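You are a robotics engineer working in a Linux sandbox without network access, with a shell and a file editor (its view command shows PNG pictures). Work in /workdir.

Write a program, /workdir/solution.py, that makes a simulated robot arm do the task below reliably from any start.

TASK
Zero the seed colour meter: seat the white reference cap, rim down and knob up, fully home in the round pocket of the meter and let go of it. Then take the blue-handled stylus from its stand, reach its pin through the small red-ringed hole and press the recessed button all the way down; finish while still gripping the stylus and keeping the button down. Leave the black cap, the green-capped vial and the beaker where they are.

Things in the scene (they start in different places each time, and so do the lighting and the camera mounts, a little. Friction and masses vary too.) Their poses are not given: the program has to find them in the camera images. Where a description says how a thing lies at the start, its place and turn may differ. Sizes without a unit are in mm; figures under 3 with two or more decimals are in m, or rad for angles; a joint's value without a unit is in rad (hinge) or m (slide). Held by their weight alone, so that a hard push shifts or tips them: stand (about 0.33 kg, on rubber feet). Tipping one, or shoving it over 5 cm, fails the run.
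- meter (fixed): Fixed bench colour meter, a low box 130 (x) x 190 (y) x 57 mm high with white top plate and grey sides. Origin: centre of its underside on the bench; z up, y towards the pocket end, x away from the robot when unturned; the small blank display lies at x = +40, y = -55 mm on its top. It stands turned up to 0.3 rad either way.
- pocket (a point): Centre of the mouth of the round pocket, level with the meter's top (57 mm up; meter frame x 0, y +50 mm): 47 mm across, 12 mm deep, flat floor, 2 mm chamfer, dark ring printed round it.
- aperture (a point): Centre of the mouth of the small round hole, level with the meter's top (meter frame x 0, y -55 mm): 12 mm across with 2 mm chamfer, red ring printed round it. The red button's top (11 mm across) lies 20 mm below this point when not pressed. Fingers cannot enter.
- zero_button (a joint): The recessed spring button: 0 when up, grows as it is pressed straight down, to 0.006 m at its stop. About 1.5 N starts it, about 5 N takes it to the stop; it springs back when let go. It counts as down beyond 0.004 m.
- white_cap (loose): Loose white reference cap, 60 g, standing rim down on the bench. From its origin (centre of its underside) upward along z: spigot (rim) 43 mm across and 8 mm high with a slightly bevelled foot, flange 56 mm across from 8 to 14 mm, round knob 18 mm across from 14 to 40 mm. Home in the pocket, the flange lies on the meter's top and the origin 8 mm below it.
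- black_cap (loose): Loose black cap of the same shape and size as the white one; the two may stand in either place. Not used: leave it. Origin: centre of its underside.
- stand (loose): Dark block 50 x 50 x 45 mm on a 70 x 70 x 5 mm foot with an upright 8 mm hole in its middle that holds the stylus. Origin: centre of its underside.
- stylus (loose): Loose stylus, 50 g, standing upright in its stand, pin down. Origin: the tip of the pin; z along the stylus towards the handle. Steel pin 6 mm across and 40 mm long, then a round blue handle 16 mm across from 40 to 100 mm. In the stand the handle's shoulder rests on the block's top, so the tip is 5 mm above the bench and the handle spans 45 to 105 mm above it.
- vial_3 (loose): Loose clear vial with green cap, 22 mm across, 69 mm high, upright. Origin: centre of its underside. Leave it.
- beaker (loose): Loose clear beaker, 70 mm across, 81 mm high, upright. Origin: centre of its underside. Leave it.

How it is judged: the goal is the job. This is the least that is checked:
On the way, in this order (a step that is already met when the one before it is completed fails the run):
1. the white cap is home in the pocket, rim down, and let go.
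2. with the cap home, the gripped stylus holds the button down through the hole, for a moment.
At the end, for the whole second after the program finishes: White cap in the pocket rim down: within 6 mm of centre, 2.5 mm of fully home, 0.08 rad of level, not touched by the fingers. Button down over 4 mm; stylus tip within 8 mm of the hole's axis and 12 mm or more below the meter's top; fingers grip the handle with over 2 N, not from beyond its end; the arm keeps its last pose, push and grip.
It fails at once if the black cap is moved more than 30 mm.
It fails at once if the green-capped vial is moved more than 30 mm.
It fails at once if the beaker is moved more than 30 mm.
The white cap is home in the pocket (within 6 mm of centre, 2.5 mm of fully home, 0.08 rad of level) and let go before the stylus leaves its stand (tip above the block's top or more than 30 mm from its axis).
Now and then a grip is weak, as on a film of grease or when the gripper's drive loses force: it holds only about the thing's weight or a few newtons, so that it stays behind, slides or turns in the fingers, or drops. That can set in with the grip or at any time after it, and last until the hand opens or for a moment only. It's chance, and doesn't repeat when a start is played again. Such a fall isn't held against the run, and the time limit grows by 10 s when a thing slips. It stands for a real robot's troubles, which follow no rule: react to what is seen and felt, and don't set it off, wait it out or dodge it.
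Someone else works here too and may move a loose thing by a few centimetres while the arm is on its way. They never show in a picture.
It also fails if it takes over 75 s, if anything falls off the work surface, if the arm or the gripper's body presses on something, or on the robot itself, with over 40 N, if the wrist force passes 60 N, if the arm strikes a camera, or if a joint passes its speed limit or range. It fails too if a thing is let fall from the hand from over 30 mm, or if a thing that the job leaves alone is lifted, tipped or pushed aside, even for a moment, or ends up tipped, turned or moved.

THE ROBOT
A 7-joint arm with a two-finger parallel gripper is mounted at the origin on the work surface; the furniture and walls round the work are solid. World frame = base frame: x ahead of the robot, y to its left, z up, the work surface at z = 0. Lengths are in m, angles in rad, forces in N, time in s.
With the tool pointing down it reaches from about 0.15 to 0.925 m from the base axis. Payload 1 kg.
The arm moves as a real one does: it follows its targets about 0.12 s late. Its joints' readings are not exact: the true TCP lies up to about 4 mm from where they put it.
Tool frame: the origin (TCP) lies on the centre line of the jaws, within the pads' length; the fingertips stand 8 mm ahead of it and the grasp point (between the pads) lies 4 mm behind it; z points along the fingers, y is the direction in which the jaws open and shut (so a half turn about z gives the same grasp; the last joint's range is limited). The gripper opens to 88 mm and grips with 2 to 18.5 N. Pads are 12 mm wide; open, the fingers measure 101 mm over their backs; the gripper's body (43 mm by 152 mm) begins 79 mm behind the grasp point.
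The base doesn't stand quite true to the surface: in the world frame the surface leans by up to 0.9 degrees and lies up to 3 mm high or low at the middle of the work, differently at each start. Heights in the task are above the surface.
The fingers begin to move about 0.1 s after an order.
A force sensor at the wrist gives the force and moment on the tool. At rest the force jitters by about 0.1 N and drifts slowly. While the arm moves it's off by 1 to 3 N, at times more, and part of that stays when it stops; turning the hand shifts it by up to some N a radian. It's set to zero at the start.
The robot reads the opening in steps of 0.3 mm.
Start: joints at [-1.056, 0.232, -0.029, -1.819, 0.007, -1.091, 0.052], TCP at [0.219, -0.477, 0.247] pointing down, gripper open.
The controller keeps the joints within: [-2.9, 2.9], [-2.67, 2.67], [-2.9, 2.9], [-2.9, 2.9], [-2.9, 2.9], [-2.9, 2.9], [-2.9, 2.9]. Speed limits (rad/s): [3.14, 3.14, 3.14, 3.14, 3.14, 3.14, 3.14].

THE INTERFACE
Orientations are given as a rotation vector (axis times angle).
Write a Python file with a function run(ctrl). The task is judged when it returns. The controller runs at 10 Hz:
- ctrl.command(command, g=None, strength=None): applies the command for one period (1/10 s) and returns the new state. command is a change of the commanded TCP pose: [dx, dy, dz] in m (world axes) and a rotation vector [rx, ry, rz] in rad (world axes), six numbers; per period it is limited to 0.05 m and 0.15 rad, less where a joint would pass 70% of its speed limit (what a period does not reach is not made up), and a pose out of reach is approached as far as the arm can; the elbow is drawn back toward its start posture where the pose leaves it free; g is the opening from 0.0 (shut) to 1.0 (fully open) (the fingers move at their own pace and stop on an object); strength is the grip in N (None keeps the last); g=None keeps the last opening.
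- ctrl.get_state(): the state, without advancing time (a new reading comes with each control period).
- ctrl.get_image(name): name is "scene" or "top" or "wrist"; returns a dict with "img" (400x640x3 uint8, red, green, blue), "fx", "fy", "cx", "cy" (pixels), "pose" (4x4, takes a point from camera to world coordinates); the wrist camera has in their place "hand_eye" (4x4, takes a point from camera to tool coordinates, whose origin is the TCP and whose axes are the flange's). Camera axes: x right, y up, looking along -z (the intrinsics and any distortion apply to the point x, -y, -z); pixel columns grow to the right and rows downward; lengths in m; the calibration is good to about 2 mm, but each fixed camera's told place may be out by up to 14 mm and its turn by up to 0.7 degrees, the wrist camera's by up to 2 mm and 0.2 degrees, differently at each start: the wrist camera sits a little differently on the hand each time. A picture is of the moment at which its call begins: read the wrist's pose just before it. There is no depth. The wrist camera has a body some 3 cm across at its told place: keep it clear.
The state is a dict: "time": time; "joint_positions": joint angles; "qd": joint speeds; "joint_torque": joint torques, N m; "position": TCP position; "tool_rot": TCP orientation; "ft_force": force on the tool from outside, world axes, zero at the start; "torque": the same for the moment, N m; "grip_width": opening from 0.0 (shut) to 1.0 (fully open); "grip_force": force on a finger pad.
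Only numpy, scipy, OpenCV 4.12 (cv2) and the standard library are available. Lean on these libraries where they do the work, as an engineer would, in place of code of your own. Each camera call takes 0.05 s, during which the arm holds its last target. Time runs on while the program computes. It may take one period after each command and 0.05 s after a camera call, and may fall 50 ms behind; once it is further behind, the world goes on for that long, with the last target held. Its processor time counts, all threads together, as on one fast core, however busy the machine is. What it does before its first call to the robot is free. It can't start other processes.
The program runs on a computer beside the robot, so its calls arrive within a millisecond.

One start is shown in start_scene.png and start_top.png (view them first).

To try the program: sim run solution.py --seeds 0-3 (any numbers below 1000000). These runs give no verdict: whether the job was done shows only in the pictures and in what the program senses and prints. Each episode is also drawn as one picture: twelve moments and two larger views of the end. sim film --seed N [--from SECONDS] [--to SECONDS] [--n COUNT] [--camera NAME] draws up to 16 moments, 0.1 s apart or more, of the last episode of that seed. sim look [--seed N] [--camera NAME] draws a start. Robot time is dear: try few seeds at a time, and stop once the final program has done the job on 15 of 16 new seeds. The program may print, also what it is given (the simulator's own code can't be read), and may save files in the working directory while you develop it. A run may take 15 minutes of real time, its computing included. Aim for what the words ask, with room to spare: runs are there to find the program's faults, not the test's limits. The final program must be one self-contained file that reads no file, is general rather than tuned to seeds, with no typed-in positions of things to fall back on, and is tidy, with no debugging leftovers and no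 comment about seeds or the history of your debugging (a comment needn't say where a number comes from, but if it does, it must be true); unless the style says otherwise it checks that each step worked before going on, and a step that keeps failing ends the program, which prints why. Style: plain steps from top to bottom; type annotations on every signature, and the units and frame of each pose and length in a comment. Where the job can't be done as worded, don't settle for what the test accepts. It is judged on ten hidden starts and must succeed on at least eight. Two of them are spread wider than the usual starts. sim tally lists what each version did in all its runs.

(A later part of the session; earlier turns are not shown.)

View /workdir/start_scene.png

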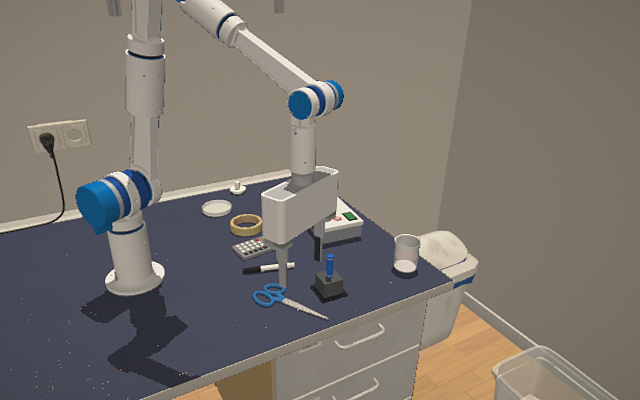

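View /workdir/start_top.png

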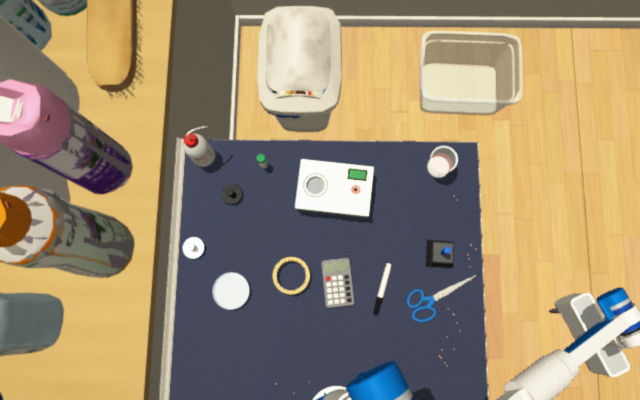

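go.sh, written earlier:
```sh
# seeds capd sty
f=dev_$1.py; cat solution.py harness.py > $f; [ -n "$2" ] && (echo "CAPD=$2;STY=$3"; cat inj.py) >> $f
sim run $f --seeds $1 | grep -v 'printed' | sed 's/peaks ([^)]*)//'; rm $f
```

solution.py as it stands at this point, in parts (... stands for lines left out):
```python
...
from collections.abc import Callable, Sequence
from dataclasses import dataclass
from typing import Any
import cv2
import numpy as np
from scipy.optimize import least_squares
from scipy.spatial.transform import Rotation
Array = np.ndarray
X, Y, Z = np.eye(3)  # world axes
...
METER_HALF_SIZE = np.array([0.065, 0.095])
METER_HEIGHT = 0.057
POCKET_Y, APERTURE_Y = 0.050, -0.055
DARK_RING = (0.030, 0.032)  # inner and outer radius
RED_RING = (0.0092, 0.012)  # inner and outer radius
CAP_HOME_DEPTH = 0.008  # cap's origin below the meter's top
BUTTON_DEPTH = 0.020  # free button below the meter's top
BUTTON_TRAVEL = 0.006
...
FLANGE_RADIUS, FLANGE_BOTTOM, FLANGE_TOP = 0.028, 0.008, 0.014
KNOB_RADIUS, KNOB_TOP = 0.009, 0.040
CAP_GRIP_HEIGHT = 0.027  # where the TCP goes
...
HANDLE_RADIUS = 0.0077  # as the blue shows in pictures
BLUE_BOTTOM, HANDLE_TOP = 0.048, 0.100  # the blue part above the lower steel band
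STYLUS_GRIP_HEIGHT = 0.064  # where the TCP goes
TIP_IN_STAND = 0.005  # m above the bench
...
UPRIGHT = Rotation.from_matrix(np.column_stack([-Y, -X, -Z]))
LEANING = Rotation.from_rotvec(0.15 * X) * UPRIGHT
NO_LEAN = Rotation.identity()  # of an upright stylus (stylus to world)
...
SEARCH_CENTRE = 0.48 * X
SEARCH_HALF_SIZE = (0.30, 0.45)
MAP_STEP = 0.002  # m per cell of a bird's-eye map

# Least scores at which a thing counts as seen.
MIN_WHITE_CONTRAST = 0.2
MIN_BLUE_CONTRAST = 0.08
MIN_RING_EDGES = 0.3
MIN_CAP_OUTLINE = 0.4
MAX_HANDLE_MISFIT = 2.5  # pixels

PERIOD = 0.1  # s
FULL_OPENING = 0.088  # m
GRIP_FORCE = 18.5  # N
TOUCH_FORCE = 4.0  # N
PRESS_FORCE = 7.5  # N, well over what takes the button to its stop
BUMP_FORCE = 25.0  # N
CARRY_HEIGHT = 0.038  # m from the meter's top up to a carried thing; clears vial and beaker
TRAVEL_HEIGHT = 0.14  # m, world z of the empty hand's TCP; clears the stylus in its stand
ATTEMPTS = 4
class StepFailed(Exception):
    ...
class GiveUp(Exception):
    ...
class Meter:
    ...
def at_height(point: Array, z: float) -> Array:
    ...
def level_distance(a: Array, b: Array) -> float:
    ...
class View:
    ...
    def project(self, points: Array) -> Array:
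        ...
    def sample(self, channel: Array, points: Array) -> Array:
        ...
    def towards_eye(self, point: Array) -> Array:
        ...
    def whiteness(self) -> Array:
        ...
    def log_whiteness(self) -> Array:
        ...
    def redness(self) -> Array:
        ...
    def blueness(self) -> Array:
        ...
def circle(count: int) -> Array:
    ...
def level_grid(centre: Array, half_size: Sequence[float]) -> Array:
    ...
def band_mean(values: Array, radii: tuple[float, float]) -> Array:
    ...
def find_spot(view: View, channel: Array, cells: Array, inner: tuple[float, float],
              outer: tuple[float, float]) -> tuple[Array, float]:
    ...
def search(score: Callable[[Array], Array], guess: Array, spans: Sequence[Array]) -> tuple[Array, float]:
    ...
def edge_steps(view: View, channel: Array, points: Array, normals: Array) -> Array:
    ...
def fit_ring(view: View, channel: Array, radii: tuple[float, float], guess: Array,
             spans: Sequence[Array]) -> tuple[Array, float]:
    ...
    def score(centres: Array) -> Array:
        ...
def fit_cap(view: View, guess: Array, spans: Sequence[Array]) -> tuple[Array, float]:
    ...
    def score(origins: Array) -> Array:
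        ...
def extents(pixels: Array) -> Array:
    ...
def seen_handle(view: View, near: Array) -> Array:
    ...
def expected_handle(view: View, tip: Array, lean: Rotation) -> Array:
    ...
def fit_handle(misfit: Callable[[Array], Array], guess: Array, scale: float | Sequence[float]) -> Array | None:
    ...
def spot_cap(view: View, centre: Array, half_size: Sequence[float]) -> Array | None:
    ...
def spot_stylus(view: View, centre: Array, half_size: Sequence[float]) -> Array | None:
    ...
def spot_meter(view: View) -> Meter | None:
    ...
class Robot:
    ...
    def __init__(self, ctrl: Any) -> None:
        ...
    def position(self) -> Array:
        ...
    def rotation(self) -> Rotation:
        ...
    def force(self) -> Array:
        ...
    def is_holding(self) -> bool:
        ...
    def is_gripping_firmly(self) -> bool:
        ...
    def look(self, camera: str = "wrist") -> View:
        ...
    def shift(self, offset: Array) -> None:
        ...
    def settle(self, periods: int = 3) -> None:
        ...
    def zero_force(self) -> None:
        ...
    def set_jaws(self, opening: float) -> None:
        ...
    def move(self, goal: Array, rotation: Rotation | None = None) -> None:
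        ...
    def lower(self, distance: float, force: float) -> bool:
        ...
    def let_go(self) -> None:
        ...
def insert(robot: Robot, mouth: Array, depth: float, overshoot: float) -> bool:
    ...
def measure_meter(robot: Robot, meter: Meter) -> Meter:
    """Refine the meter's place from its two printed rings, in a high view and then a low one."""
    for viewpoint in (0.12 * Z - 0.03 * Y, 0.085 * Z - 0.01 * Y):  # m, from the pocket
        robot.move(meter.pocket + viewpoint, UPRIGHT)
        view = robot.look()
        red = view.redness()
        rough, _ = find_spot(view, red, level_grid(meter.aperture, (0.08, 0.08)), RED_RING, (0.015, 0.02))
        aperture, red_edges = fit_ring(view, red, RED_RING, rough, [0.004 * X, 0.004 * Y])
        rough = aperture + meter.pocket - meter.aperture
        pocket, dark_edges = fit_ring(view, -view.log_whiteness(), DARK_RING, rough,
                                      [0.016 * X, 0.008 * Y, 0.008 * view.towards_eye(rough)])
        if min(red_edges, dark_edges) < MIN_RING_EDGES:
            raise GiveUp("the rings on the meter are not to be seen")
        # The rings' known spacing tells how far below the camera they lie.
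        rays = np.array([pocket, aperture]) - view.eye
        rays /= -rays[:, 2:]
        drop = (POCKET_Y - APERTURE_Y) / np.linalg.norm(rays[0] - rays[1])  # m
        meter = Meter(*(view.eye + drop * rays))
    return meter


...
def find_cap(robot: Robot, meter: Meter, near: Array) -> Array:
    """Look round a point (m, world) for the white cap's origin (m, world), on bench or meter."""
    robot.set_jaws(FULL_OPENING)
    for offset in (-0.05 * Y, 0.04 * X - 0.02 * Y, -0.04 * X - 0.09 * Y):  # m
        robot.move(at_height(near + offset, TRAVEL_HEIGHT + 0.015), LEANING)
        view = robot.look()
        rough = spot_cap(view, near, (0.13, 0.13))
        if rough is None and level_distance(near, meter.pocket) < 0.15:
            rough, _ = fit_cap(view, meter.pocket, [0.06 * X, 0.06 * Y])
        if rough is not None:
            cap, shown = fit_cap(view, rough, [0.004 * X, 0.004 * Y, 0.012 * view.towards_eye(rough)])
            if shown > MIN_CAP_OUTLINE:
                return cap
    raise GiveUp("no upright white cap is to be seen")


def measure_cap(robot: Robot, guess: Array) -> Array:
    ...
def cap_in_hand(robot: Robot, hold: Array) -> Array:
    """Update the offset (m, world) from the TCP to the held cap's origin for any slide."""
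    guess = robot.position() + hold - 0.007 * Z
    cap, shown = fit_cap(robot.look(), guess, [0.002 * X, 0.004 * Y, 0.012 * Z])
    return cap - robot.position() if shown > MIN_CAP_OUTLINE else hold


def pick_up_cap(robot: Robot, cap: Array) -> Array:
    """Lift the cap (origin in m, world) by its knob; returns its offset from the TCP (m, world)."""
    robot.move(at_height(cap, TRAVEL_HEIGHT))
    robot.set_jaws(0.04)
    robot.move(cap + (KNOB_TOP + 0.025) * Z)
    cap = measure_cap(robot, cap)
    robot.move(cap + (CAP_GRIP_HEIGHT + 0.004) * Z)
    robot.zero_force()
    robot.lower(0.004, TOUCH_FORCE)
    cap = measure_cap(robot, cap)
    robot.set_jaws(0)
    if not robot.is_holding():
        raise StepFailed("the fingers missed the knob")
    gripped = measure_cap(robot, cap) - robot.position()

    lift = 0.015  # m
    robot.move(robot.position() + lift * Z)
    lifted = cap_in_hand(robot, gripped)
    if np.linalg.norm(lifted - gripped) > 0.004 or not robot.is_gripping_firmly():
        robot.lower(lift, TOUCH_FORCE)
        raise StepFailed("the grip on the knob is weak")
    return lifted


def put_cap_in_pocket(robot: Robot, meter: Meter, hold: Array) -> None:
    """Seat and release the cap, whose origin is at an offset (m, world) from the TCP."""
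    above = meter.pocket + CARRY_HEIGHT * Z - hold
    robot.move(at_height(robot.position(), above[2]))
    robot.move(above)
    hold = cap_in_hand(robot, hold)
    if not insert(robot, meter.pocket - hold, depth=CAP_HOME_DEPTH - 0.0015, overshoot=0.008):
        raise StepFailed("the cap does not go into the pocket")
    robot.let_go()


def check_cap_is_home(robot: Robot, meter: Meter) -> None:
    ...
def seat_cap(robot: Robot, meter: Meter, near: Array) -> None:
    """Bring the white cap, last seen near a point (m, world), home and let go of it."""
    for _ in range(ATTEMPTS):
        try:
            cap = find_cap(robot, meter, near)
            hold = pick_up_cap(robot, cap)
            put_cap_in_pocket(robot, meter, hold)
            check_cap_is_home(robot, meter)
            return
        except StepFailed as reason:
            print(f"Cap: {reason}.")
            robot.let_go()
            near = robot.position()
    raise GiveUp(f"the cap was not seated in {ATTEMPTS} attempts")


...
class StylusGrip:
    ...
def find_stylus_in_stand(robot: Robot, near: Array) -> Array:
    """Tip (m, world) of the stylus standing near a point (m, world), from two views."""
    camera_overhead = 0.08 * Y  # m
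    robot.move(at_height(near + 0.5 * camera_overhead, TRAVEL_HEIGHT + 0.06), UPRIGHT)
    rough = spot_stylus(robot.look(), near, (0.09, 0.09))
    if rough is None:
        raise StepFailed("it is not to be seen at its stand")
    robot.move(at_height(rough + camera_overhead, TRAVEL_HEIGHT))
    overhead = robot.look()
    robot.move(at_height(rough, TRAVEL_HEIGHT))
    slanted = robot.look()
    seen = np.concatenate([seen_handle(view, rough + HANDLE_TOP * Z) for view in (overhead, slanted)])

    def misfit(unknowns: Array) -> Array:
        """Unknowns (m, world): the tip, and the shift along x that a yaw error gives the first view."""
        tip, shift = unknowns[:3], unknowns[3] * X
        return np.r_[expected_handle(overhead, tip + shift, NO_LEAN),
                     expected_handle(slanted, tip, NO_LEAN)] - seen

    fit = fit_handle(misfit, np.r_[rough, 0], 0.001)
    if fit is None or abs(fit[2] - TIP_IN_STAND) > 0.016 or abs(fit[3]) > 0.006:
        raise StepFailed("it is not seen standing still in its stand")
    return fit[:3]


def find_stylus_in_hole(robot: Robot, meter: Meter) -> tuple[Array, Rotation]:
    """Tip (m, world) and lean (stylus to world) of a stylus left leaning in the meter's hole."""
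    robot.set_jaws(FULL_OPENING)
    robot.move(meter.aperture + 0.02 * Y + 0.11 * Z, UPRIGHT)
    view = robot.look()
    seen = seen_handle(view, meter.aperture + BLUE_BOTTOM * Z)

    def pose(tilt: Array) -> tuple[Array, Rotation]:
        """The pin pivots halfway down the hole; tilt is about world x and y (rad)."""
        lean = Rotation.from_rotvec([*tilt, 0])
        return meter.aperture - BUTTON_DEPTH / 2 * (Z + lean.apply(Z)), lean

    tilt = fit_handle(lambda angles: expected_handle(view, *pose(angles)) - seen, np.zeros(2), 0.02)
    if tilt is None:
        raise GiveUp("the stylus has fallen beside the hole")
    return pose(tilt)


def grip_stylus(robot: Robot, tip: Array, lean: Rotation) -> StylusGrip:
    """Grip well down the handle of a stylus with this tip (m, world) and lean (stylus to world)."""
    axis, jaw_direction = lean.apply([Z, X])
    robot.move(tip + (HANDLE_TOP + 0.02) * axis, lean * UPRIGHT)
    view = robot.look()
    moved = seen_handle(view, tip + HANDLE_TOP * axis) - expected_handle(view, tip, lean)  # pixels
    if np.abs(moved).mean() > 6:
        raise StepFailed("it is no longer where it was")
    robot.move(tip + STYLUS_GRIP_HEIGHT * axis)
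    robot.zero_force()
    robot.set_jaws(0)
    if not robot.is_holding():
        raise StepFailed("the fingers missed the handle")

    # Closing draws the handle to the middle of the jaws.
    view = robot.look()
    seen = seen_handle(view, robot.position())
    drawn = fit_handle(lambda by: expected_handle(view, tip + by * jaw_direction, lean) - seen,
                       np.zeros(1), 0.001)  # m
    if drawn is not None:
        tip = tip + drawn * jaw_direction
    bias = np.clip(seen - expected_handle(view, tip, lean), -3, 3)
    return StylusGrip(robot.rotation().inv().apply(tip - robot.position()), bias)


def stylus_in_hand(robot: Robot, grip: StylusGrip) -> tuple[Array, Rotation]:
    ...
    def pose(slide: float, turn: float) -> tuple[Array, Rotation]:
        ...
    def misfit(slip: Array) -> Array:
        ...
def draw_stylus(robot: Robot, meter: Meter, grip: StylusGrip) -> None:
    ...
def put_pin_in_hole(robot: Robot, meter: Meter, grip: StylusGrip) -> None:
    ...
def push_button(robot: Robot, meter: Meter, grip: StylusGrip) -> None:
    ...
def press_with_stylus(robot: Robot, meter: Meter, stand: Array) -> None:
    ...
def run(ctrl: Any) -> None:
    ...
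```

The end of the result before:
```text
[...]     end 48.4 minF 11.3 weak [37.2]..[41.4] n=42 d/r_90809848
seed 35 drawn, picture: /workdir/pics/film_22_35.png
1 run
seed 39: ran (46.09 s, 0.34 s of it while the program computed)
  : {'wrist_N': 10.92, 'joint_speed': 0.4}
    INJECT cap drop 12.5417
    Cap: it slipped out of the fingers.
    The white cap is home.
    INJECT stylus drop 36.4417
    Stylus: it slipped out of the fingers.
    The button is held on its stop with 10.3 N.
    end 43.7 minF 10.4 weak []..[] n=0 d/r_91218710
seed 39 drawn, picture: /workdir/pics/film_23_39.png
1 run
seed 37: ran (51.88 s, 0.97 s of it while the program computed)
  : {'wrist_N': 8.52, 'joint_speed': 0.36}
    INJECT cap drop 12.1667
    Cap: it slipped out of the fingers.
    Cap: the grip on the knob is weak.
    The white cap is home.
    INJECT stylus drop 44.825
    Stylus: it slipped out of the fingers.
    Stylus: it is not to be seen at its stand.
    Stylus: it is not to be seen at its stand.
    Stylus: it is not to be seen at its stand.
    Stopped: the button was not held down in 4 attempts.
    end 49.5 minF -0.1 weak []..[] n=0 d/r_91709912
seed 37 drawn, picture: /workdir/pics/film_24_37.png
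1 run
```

```bash
cd /workdir; cat > show.py <<'E'
import sys,pickle,cv2,numpy as np
I=[]
for a in sys.argv[1:]:
    n,ks=a.split(':');M=pickle.load(open(f'd/r_{n}.pkl','rb'))
    for k in ks.split(','):
        for i in ([int(k)] if k.lstrip('-').isdigit() else [i for i,m in enumerate(M) if k in m[0]]):
            im=M[i][1]['img'][...,::-1].copy();cv2.putText(im,f'{n} {i} {M[i][0]}',(5,18),0,.55,(0,255,255),1);I.append(im)
while len(I)%3:I.append(0*I[0])
cv2.imwrite('m.png',np.vstack([np.hstack(I[k:k+3]) for k in range(0,len(I),3)]))
E
python3 show.py 90303049:8,9,-1 90809848:8,in_hole,-2 91218710:8,in_hole,-2 91709912:8,-2,-1; sed -n '24,34p' d/r_90303049.log; echo; sed -n '24,200p' d/r_90809848.log; echo;  sed -n '24,52p' d/r_91709912.log
```

View /workdir/m.png

```text
14.9 #8 /find_cap/fit_cap -> [521.8 183.6  56.7] 0.48 | [485.1 153.9 154.8] F[0.  0.3 0.2] w88.1 g0.0
14.9 #8 /find_cap/fit_cap -> [521.9 183.7  56. ] 0.48 | [485.1 153.9 154.8] F[0.  0.3 0.2] w88.1 g0.0
14.9 #8 /find_cap -> [521.9 183.7  56. ] | [485.1 153.9 154.8] F[0.  0.3 0.2] w88.1 g0.0
16.9 #9 /pick_up_cap/measure_cap/fit_cap -> [522.2 183.7  59.8] 0.48 | [522.3 183.6 121.5] F[ 0.1  0.4 -0.2] w39.9 g0.0
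16.9 #9 /pick_up_cap/measure_cap -> [522.2 183.7  59.8] | [522.3 183.6 121.5] F[ 0.1  0.4 -0.2] w39.9 g0.0
18.3 #9 /pick_up_cap/lower -> False | [521.9 183.5  85.6] F[ 0.1  0.1 -0.1] w39.9 g0.0
18.4 #10 /pick_up_cap/measure_cap/fit_cap -> [522.  181.3  56.3] 0.38 | [521.9 183.5  85.6] F[ 0.1  0.2 -0.1] w39.9 g0.0
20.8 #11 /find_cap/find_spot -> [391.7 223.5  14. ] 0.07 | [521.8 133.  155.2] F[ 0.1  0.2 -0. ] w88.1 g0.0
21.1 #11 /find_cap/fit_cap -> [524.  182.3  56.7] 0.47 | [521.8 133.  155.1] F[0.2 0.2 0. ] w88.1 g0.0
21.1 #11 /find_cap/fit_cap -> [524.3 184.1  54.4] 0.48 | [521.8 133.  155.1] F[0.2 0.2 0. ] w88.1 g0.0
21.1 #11 /find_cap -> [524.3 184.1  54.4] | [521.8 133.  155.1] F[0.2 0.2 0. ] w88.1 g0.0

14.9 #8 /find_cap/fit_cap -> [535.2 -42.9  57.2] 0.59 | [535.9 -86.  154.6] F[ 0.  -0.2 -0.1] w88.1 g0.0
14.9 #8 /find_cap/fit_cap -> [536.2 -36.5  47.7] 0.62 | [535.9 -86.  154.6] F[ 0.  -0.2 -0.1] w88.1 g0.0
14.9 #8 /find_cap -> [536.2 -36.5  47.7] | [535.9 -86.  154.6] F[ 0.  -0.2 -0.1] w88.1 g0.0
17.0 #9 /pick_up_cap/measure_cap/fit_cap -> [534.4 -39.9  53.8] 0.66 | [536.2 -36.6 112.5] F[-0.1 -0.1  0.1] w39.9 g0.0
17.0 #9 /pick_up_cap/measure_cap -> [534.4 -39.9  53.8] | [536.2 -36.6 112.5] F[-0.1 -0.1  0.1] w39.9 g0.0
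18.4 #9 /pick_up_cap/lower -> False | [534.4 -39.9  80. ] F[-0.1  0.1 -0. ] w39.9 g0.0
18.4 #10 /pick_up_cap/measure_cap/fit_cap -> [534.8 -39.7  51.8] 0.57 | [534.4 -39.9  80. ] F[-0.1 -0.3  0.1] w39.9 g0.0
18.4 #10 /pick_up_cap/measure_cap -> [534.8 -39.7  51.8] | [534.4 -39.9  80. ] F[-0.1 -0.3  0.1] w39.9 g0.0
19.0 #11 /pick_up_cap/measure_cap/fit_cap -> [534.4 -36.3  47.5] 0.60 | [534.9 -39.5  80. ] F[1.1 0.7 0.8] w17.3 g18.5
19.0 #11 /pick_up_cap/measure_cap -> [534.4 -36.3  47.5] | [534.9 -39.5  80. ] F[1.1 0.7 0.8] w17.3 g18.5
19.6 #12 /pick_up_cap/cap_in_hand/fit_cap -> [533.3 -36.3  61.5] 0.56 | [533.8 -39.8  94.6] F[-0.3 -0.3 -0.9] w17.3 g18.5
19.6 #12 /pick_up_cap/cap_in_hand -> [ -0.5   3.5 -33.1] | [533.8 -39.8  94.6] F[-0.3 -0.3 -0.9] w17.3 g18.5
19.6 #12 /pick_up_cap -> [ -0.5   3.5 -33.1] | [533.8 -39.8  94.6] F[-0.3 -0.3 -0.9] w17.3 g18.5
20.8 #13 /put_cap_in_pocket/cap_in_hand/fit_cap -> [535.5 -35.7  94.9] 0.61 | [535.8 -39.7 128.4] F[-0.1 -0.  -0.8] w17.3 g18.5
20.8 #13 /put_cap_in_pocket/cap_in_hand -> [ -0.3   4.  -33.5] | [535.8 -39.7 128.4] F[-0.1 -0.  -0.8] w17.3 g18.5
23.4 #13 /put_cap_in_pocket/insert/lower -> True | [536.4 -39.9  79.8] F[-1.2 -0.   5.3] w17.3 g18.5
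23.4 #13 /put_cap_in_pocket/insert -> True | [536.4 -39.9  79.8] F[-1.2 -0.   5.3] w17.3 g18.5
25.4 #13 /put_cap_in_pocket -> None | [535.7 -39.8 140.1] F[-0.2 -0.2 -0.1] w49.9 g0.0
26.1 #14 /check_cap_is_home/fit_cap -> [533.7 -37.4  49.2] 0.53 | [536.   -6.5 140.2] F[-0.  -0.2  0.4] w49.9 g0.0
26.1 #14 /check_cap_is_home -> None | [536.   -6.5 140.2] F[-0.  -0.2  0.4] w49.9 g0.0
27.6 #15 /find_stylus_in_stand/find_spot -> [ 484. -298.  100.] 0.20 | [ 481.3 -263.4  199.9] F[-0.1  0.3  0. ] w49.9 g0.0
29.5 #17 /find_stylus_in_stand/fit_handle -> [ 483.5 -298.8    2.4   -0.4] rms 1.82 | [ 483.1 -298.5  139.7] F[ 0.1  0.2 -0. ] w49.9 g0.0
29.5 #17 /find_stylus_in_stand -> [ 483.5 -298.8    2.4] | [ 483.1 -298.5  139.7] F[ 0.1  0.2 -0. ] w49.9 g0.0
31.5 #19 /grip_stylus/fit_handle -> [-1.1] rms 0.49 | [ 483.4 -298.7   66.2] F[ 0.1 -0.1  0.1] w15.6 g18.5
31.5 #19 /grip_stylus -> [ 0.1  1.  63.8] bias 0.9 | [ 483.4 -298.7   66.2] F[ 0.1 -0.1  0.1] w15.6 g18.5
31.5 #20 /draw_stylus/stylus_in_hand -> [ 482.4 -298.8    2.4] rot[ 0. -0.  0.] | [ 483.4 -298.7   66.2] F[ 0.   0.  -0.1] w15.6 g18.5
32.2 #21 /draw_stylus/stylus_in_hand -> [ 482.1 -298.7   22.8] rot[ 0. -0.  0.] | [ 483.  -298.6   86.5] F[-0.1  0.1 -0.5] w15.6 g18.5
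33.1 #21 /draw_stylus -> None | [ 483.3 -298.6  158.9] F[-0.3 -0.1 -0.6] w15.6 g18.5
34.3 #22 /put_pin_in_hole/fit_ring -> [ 563.5 -137.7   57.2] 0.60 | [ 563.3 -137.4  159.3] F[-0.2  0.1 -0.5] w15.6 g18.5
34.4 #23 /put_pin_in_hole/stylus_in_hand -> [ 562.4 -137.5   95.5] rot[ 0.  -0.   0.1] | [ 563.3 -137.7  159.3] F[-0.2 -0.1 -0.5] w15.6 g18.5
37.1 #23 /put_pin_in_hole/insert/lower -> False | [ 564.4 -137.8  107.9] F[-0.   0.  -0.4] w15.6 g18.5
37.1 #23 /put_pin_in_hole/insert -> True | [ 564.4 -137.8  107.9] F[-0.   0.  -0.4] w15.6 g18.5
37.1 #23 /put_pin_in_hole -> None | [ 564.4 -137.8  107.9] F[-0.   0.  -0.4] w15.6 g18.5
37.1 #24 /push_button/stylus_in_hand -> [ 563.4 -137.9   44.1] rot[ 0. -0.  0.] | [ 564.4 -137.8  107.9] F[-0.2  0.2 -0.3] w15.6 g18.5
39.7 #24 /push_button/lower -> False | [ 564.5 -137.8   84. ] F[ 0.2 -0.   3.5] w16.0 g2.0
40.0 #25 /push_button/stylus_in_hand/fit_handle -> [-9.6 -6.6] rms 0.42 | [ 564.5 -137.8   84. ] F[-0.   0.1  3.6] w16.0 g2.0
40.0 #25 /push_button/stylus_in_hand -> [ 563.5 -137.5   29.8] rot[ 0.4 -0.   0. ] | [ 564.5 -137.8   84. ] F[-0.   0.1  3.6] w16.0 g2.0
43.9 #26 /find_stylus_in_hole/fit_handle -> [22.4  0.7] rms 0.57 | [ 563.5 -117.9  167.4] F[-0.1 -0.1 -0.2] w88.1 g0.0
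43.9 #26 /find_stylus_in_hole -> [ 563.5 -137.4   37.2] rot[1.3 0.  0. ] | [ 563.5 -117.9  167.4] F[-0.1 -0.1 -0.2] w88.1 g0.0
46.2 #28 /grip_stylus/fit_handle -> [-1.3] rms 1.06 | [ 563.5 -138.7  101.1] F[-0.1 -0.   0.2] w15.6 g18.5
46.2 #28 /grip_stylus -> [ 0.2  1.3 63.9] bias 2.2 | [ 563.5 -138.7  101.1] F[-0.1 -0.   0.2] w15.6 g18.5
46.8 #29 /push_button/stylus_in_hand -> [ 563.5 -137.6   40.2] rot[ 0.  0. -0.] | [ 564.7 -137.5  104.1] F[-0.2  0.2 -0.4] w15.6 g18.5
48.2 #29 /push_button/lower -> True | [ 565.6 -138.1   94.6] F[-2.5  1.  11.6] w15.6 g18.5
48.4 #30 /push_button/stylus_in_hand -> [ 564.5 -138.5   30.7] rot[-0.1 -0.2 -0. ] | [ 565.6 -138.2   94.6] F[-2.7  0.8 11.6] w15.6 g18.5
48.4 #30 /push_button -> None | [ 565.6 -138.2   94.6] F[-2.7  0.8 11.6] w15.6 g18.5

15.1 #8 /find_cap/fit_cap -> [622.1  73.5  55.4] 0.53 | [621.8  32.2 154.7] F[ 0.3  0.2 -0.1] w88.1 g0.0
15.1 #8 /find_cap/fit_cap -> [622.1  73.5  55.4] 0.53 | [621.8  32.2 154.7] F[ 0.3  0.2 -0.1] w88.1 g0.0
15.1 #8 /find_cap -> [622.1  73.5  55.4] | [621.8  32.2 154.7] F[ 0.3  0.2 -0.1] w88.1 g0.0
17.0 #9 /pick_up_cap/measure_cap/fit_cap -> [621.5  76.   52.6] 0.53 | [622.1  73.1 120.1] F[0.2 0.2 0.1] w39.9 g0.0
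17.0 #9 /pick_up_cap/measure_cap -> [621.5  76.   52.6] | [622.1  73.1 120.1] F[0.2 0.2 0.1] w39.9 g0.0
18.4 #9 /pick_up_cap/lower -> False | [621.4  76.7  78.9] F[0.2 0.1 0.2] w39.9 g0.0
18.5 #10 /pick_up_cap/measure_cap/fit_cap -> [623.   82.8  49.3] 0.58 | [621.5  76.8  78.9] F[0.1 0.4 0.2] w39.9 g0.0
18.5 #10 /pick_up_cap/measure_cap -> [623.   82.8  49.3] | [621.5  76.8  78.9] F[0.1 0.4 0.2] w39.9 g0.0
19.0 #11 /pick_up_cap/measure_cap/fit_cap -> [620.8  82.9  49.1] 0.66 | [621.7  76.4  78.9] F[-0.2  0.6  1.2] w17.0 g18.5
19.0 #11 /pick_up_cap/measure_cap -> [620.8  82.9  49.1] | [621.7  76.4  78.9] F[-0.2  0.6  1.2] w17.0 g18.5
19.7 #12 /pick_up_cap/cap_in_hand/fit_cap -> [620.7  84.8  59.7] 0.61 | [621.1  76.1  93.5] F[ 0.   0.3 -0.9] w17.0 g18.5
19.7 #12 /pick_up_cap/cap_in_hand -> [ -0.5   8.8 -33.8] | [621.1  76.1  93.5] F[ 0.   0.3 -0.9] w17.0 g18.5
21.5 #12 /pick_up_cap/lower -> True | [622.   76.1  78.9] F[-1.   0.4  3.5] w17.0 g18.5
24.9 #13 /find_cap/find_spot -> [589.5 205.9  14. ] -0.00 | [621.4  25.3 154.7] F[ 0.3  0.4 -0.1] w88.1 g0.0
25.2 #13 /find_cap/fit_cap -> [620.4  78.2  55.4] 0.51 | [621.4  25.3 154.7] F[0.1 0.4 0. ] w88.1 g0.0
25.3 #13 /find_cap/fit_cap -> [621.2  83.1  47.6] 0.57 | [621.4  25.3 154.7] F[ 0.1  0.4 -0.2] w88.1 g0.0
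25.3 #13 /find_cap -> [621.2  83.1  47.6] | [621.4  25.3 154.7] F[ 0.1  0.4 -0.2] w88.1 g0.0
27.3 #14 /pick_up_cap/measure_cap/fit_cap -> [620.5  83.6  46.8] 0.61 | [621.   83.4 112.5] F[0.3 0.3 0.1] w39.9 g0.0
27.3 #14 /pick_up_cap/measure_cap -> [620.5  83.6  46.8] | [621.   83.4 112.5] F[0.3 0.3 0.1] w39.9 g0.0
28.7 #14 /pick_up_cap/lower -> False | [620.6  83.3  73. ] F[-0.1  0.2  0. ] w39.9 g0.0
28.8 #15 /pick_up_cap/measure_cap/fit_cap -> [620.9  84.9  44.5] 0.58 | [620.6  83.3  73. ] F[-0.1  0.3 -0. ] w39.9 g0.0
28.8 #15 /pick_up_cap/measure_cap -> [620.9  84.9  44.5] | [620.6  83.3  73. ] F[-0.1  0.3 -0. ] w39.9 g0.0
29.3 #16 /pick_up_cap/measure_cap/fit_cap -> [620.9  84.   46.2] 0.64 | [620.6  83.3  73. ] F[-0.1  0.2  0.3] w17.6 g18.5
29.3 #16 /pick_up_cap/measure_cap -> [620.9  84.   46.2] | [620.6  83.3  73. ] F[-0.1  0.2  0.3] w17.6 g18.5
30.0 #17 /pick_up_cap/cap_in_hand/fit_cap -> [620.6  84.9  59.2] 0.59 | [620.2  83.4  87.6] F[-0.   0.4 -0.8] w17.6 g18.5
30.0 #17 /pick_up_cap/cap_in_hand -> [  0.4   1.5 -28.4] | [620.2  83.4  87.6] F[-0.   0.4 -0.8] w17.6 g18.5
30.0 #17 /pick_up_cap -> [  0.4   1.5 -28.4] | [620.2  83.4  87.6] F[-0.   0.4 -0.8] w17.6 g18.5
31.2 #18 /put_cap_in_pocket/cap_in_hand/fit_cap -> [621.7  82.7  92.9] 0.65 | [621.3  80.9 121.7] F[-0.1  0.5 -0.6] w17.6 g18.5
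31.2 #18 /put_cap_in_pocket/cap_in_hand -> [  0.4   1.8 -28.8] | [621.3  80.9 121.7] F[-0.1  0.5 -0.6] w17.6 g18.5
```

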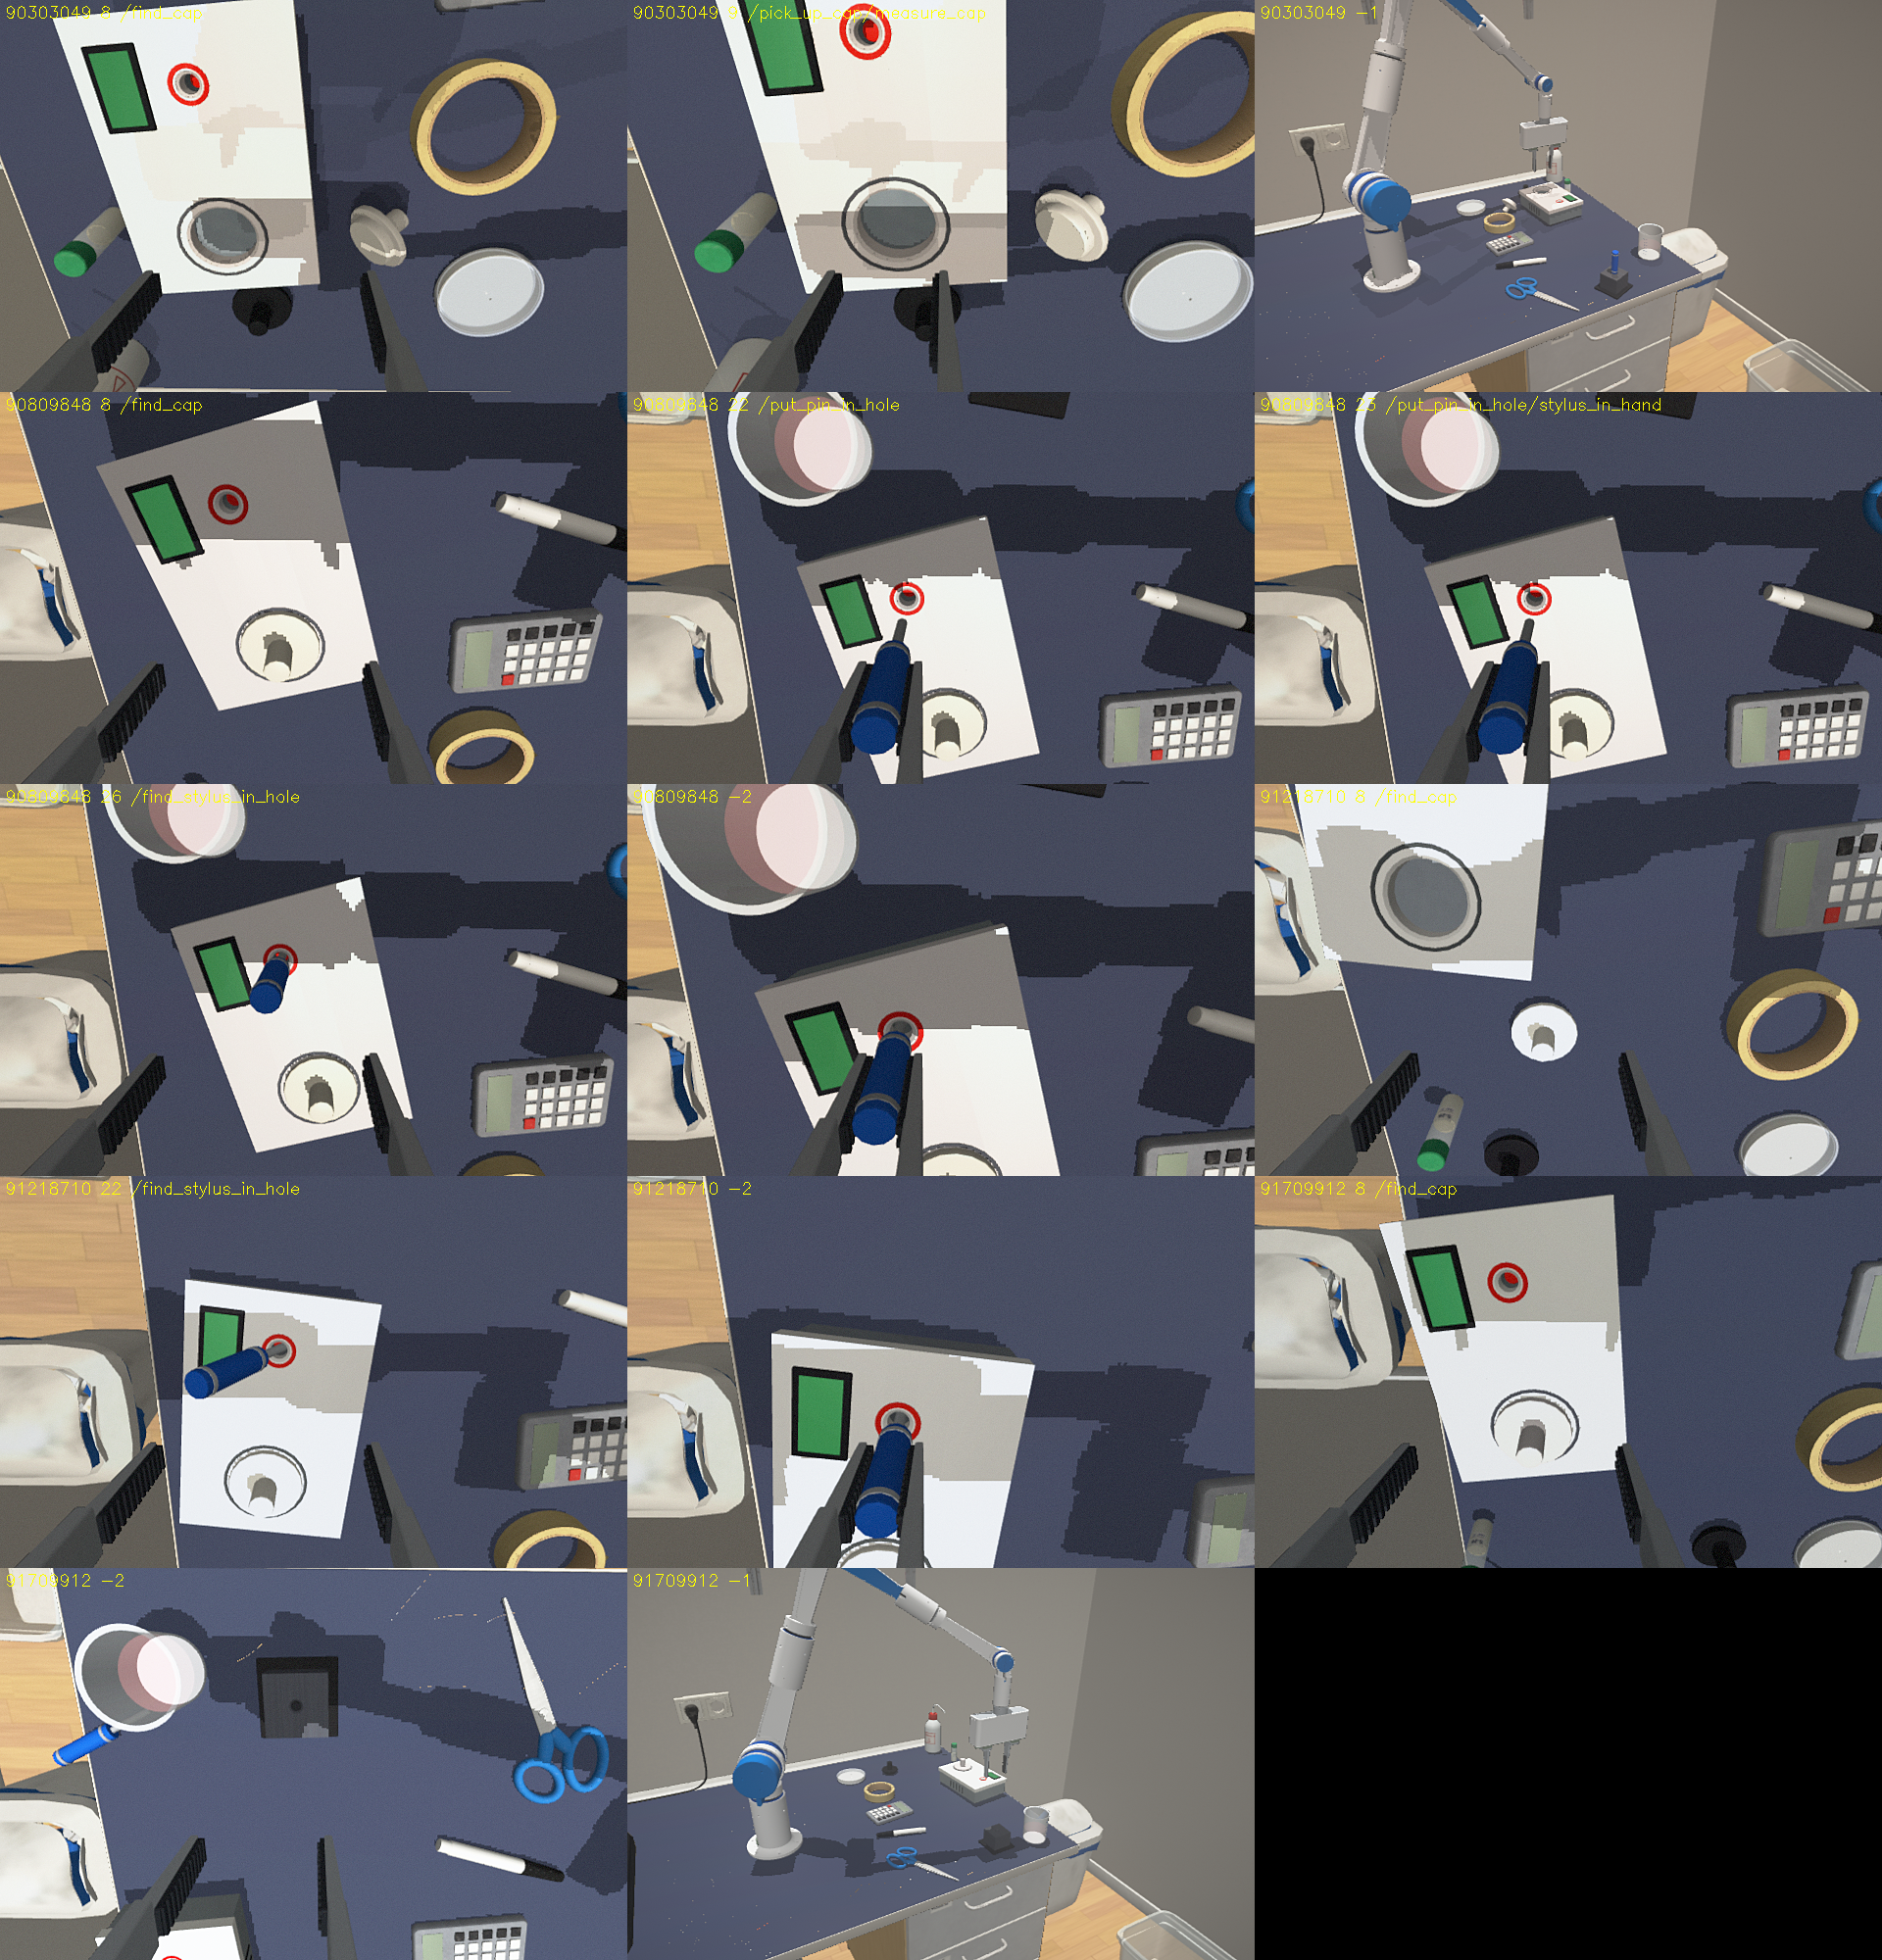

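```bash
cd /workdir; python3 - <<'E'
s=open('solution.py').read()
def rep(a,b):
    global s
    assert s.count(a)==1,a
    s=s.replace(a,b)
rep("    camera_overhead = 0.08 * Y  # m\n","    camera_overhead = 0.024 * X + 0.085 * Y  # m, world: from the wrist camera to the TCP\n")
a=s.index("        rough = spot_cap(view, near, (0.13");b=s.index('    raise GiveUp("no upright white')
s=s[:a]+'''        on_bench = spot_cap(view, near, (0.13, 0.13))
        if on_bench is not None:
            guesses = [on_bench]
        elif level_distance(near, meter.pocket) < 0.15:
            on_meter, _ = fit_cap(view, meter.pocket, [0.06 * X, 0.06 * Y])
            guesses = [on_meter, meter.pocket - CAP_HOME_DEPTH * Z]
        else:
            continue
        fits = [fit_cap(view, guess, [0.004 * X, 0.004 * Y, 0.012 * view.towards_eye(guess)])
                for guess in guesses]
        cap, shown = fits[np.argmax([score for _, score in fits])]
        if shown > (MIN_CAP_OUTLINE if on_bench is not None else MIN_CAP_OUTLINE_ON_METER):
            return cap
'''+s[b:]
rep("MIN_CAP_OUTLINE = 0.4\n","MIN_CAP_OUTLINE = 0.4\nMIN_CAP_OUTLINE_ON_METER = 0.5  # the empty pocket looks a little like a cap\n")
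rep('''def pick_up_cap(robot: Robot, cap: Array) -> Array:''','''def pick_up_cap(robot: Robot, meter: Meter, cap: Array) -> Array:''')
rep("pick_up_cap(robot, cap)","pick_up_cap(robot, meter, cap)")
a=s.index("    lift = 0.015  # m");b=s.index("def put_cap_in_pocket")
s=s[:a]+'''    lift = 0.015  # m
    just_clear = robot.position() + lift * Z
    for height in (just_clear[2], meter.pocket[2] + CARRY_HEIGHT - gripped[2]):
        robot.move(at_height(just_clear, height))
        hold = cap_in_hand(robot, gripped)
        if np.linalg.norm(hold - gripped) > 0.005 or not robot.is_gripping_firmly():
            robot.move(just_clear)
            robot.lower(lift, TOUCH_FORCE)
            raise StepFailed("the grip on the knob is weak")
    return hold


'''+s[b:]
rep('''    above = meter.pocket + CARRY_HEIGHT * Z - hold
    robot.move(at_height(robot.position(), above[2]))
    robot.move(above)
''','''    robot.move(meter.pocket + CARRY_HEIGHT * Z - hold)
''')
rep('''    tilt = fit_handle(lambda angles: expected_handle(view, *pose(angles)) - seen, np.zeros(2), 0.02)
    if tilt is None:
        raise GiveUp("the stylus has fallen beside the hole")
    return pose(tilt)
''','''    def misfit(tilt: Array) -> Array:
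        return expected_handle(view, *pose(tilt)) - seen

    fit = fit_handle(misfit, np.zeros(2), 0.02)
    if fit is None:
        raise GiveUp("the stylus has fallen beside the hole")
    return pose(fit)
''')
rep('''    # Closing draws the handle to the middle of the jaws.
    view = robot.look()
    seen = seen_handle(view, robot.position())
    drawn = fit_handle(lambda by: expected_handle(view, tip + by * jaw_direction, lean) - seen,
                       np.zeros(1), 0.001)  # m
''','''    view = robot.look()
    seen = seen_handle(view, robot.position())

    def misfit(shift: Array) -> Array:
        """Closing draws the handle to the middle of the jaws, by a shift (m)."""
        return expected_handle(view, tip + shift * jaw_direction, lean) - seen

    drawn = fit_handle(misfit, np.zeros(1), 0.001)
''')
open('solution.py','w').write(s)
E
mkdir -p old; mv d/r_* old/; bash go.sh 44 0.04 0.003; bash go.sh 11; bash go.sh 45; bash go.sh 36; grep -h 'fit_handle\|pick_up_cap/cap_in_hand ->\|home/fit' d/r_*.log | cut -d'|' -f1; grep -h 'measure_meter ->\|push_button/stylus_in_hand ->' d/r_*.log
```

```text
seed 44: ran (51.65 s, 2.15 s of it while the program computed)
  : {'wrist_N': 3.93, 'joint_speed': 0.38}
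    INJECT cap drop 12.4917
    Cap: it slipped out of the fingers.
    Cap: the grip on the knob is weak.
    Cap: the grip on the knob is weak.
    Cap: the grip on the knob is weak.
    Stopped: the cap was not seated in 4 attempts.
    end 49.2 minF -0.3 weak []..[] n=0 d/r_92535395
seed 44 drawn, picture: /workdir/pics/film_25_44.png
1 run
seed 11: ran (34.58 s, 0.38 s of it while the program computed)
  : {'wrist_N': 12.67, 'joint_speed': 0.39}
    The white cap is home.
    The button is held on its stop with 12.6 N.
    end 32.2 minF 12.2 weak []..[] n=0 d/r_92849458
seed 11 drawn, picture: /workdir/pics/film_26_11.png
1 run
seed 45: ran (45.03 s, 0.38 s of it while the program computed)
  : {'wrist_N': 11.02, 'joint_speed': 0.36}
    Cap: the grip on the knob is weak.
    The white cap is home.
    The button is held on its stop with 10.8 N.
    end 42.6 minF 10.7 weak [9.7]..[12.7] n=30 d/r_93214291
seed 45 drawn, picture: /workdir/pics/film_27_45.png
1 run
seed 36: ran (33.98 s, 0.38 s of it while the program computed)
  : {'wrist_N': 13.56, 'joint_speed': 0.38}
    The white cap is home.
    The button is held on its stop with 13.1 N.
    end 31.6 minF 12.6 weak []..[] n=0 d/r_93549509
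seed 36 drawn, picture: /workdir/pics/film_28_36.png
1 run
10.4 #7 /pick_up_cap/cap_in_hand -> [  1.2   0.2 -26.1] 
11.4 #8 /pick_up_cap/cap_in_hand -> [  1.5   0.7 -26.9] 
21.3 #14 /pick_up_cap/cap_in_hand -> [  0.2   2.7 -31. ] 
22.1 #15 /pick_up_cap/cap_in_hand -> [  0.5   3.6 -32.5] 
33.8 #21 /pick_up_cap/cap_in_hand -> [ -1.4  -4.1 -39.4] 
45.4 #27 /pick_up_cap/cap_in_hand -> [ -1.2  -3.9 -40.3] 
10.6 #7 /pick_up_cap/cap_in_hand -> [ -0.7   0.7 -26.3] 
11.5 #8 /pick_up_cap/cap_in_hand -> [ -0.7   0.6 -26.4] 
19.0 #10 /check_cap_is_home/fit_cap -> [503.3 -64.7  47.4] 0.65 
22.5 #13 /find_stylus_in_stand/fit_handle -> [ 562.7 -304.     3.8   -1.5] rms 0.31 
24.5 #15 /grip_stylus/fit_handle -> [-1.3] rms 0.89 
10.4 #7 /pick_up_cap/cap_in_hand -> [ -0.2  -0.4 -40.7] 
20.2 #12 /pick_up_cap/cap_in_hand -> [ -0.2   0.4 -26.4] 
21.2 #13 /pick_up_cap/cap_in_hand -> [ -0.1   0.4 -26.1] 
28.2 #15 /check_cap_is_home/fit_cap -> [599.2 104.9  51.6] 0.62 
32.3 #18 /find_stylus_in_stand/fit_handle -> [ 464.5 -301.2    7.1   -1.3] rms 0.29 
34.3 #20 /grip_stylus/fit_handle -> [-0.4] rms 0.39 
10.1 #7 /pick_up_cap/cap_in_hand -> [ -1.    0.1 -25.8] 
11.0 #8 /pick_up_cap/cap_in_hand -> [ -1.    0.1 -25.8] 
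17.5 #10 /check_cap_is_home/fit_cap -> [520.2  94.9  51.4] 0.66 
21.5 #13 /find_stylus_in_stand/fit_handle -> [ 600.4 -279.5    5.6   -1.3] rms 0.26 
23.5 #15 /grip_stylus/fit_handle -> [-1.3] rms 0.47 
4.1 #2 /measure_meter -> [531.4  82.   58. ] [559.6 -19.1  58. ] | [531.2  72.3 142.6] F[ 0.2 -0.4 -0.2] w88.1 g0.0
3.5 #2 /measure_meter -> [504.  -63.5  55.4] [ 473.5 -164.    55.4] | [504.  -73.7 140.7] F[-0.2 -0.1  0.2] w88.1 g0.0
30.1 #20 /push_button/stylus_in_hand -> [ 474.6 -164.    42.1] rot[ 0. -0.  0.] | [ 475.9 -163.8  105.8] F[-0.2 -0.  -0.1] w15.6 g18.5
32.2 #21 /push_button/stylus_in_hand -> [ 475.4 -164.8   27.9] rot[-0.1 -0.1 -0. ] | [ 476.5 -164.5   91.6] F[-2.5  0.9 12.4] w15.6 g18.5
4.3 #2 /measure_meter -> [600.2 106.4  59.6] [618.4   3.   59.6] | [600.   96.1 144.6] F[-0.2 -0.1  0.2] w88.1 g0.0
40.5 #25 /push_button/stylus_in_hand -> [620.1   3.   46.4] rot[ 0. -0.  0.] | [620.4   3.1 110.2] F[ 0.1 -0.3 -0.3] w15.6 g18.5
42.6 #26 /push_button/stylus_in_hand -> [621.    2.8  31.6] rot[-0.  -0.2  0. ] | [621.2   2.9  95.4] F[-2.2  0.1 10.6] w15.6 g18.5
4.1 #2 /measure_meter -> [520.9  96.1  59.4] [513.8  -8.6  59.4] | [521.1  85.9 144.3] F[-0.2 -0.1 -0.2] w88.1 g0.0
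29.4 #20 /push_button/stylus_in_hand -> [515.4  -8.9  46. ] rot[ 0. -0. -0.] | [516.7  -8.8 109.8] F[-0.3  0.  -0.4] w15.6 g18.4
31.6 #21 /push_button/stylus_in_hand -> [516.2  -9.2  30.9] rot[-0.  -0.1 -0.1] | [517.4  -9.1  94.7] F[-3.1  0.4 12.7] w15.6 g18.5
```

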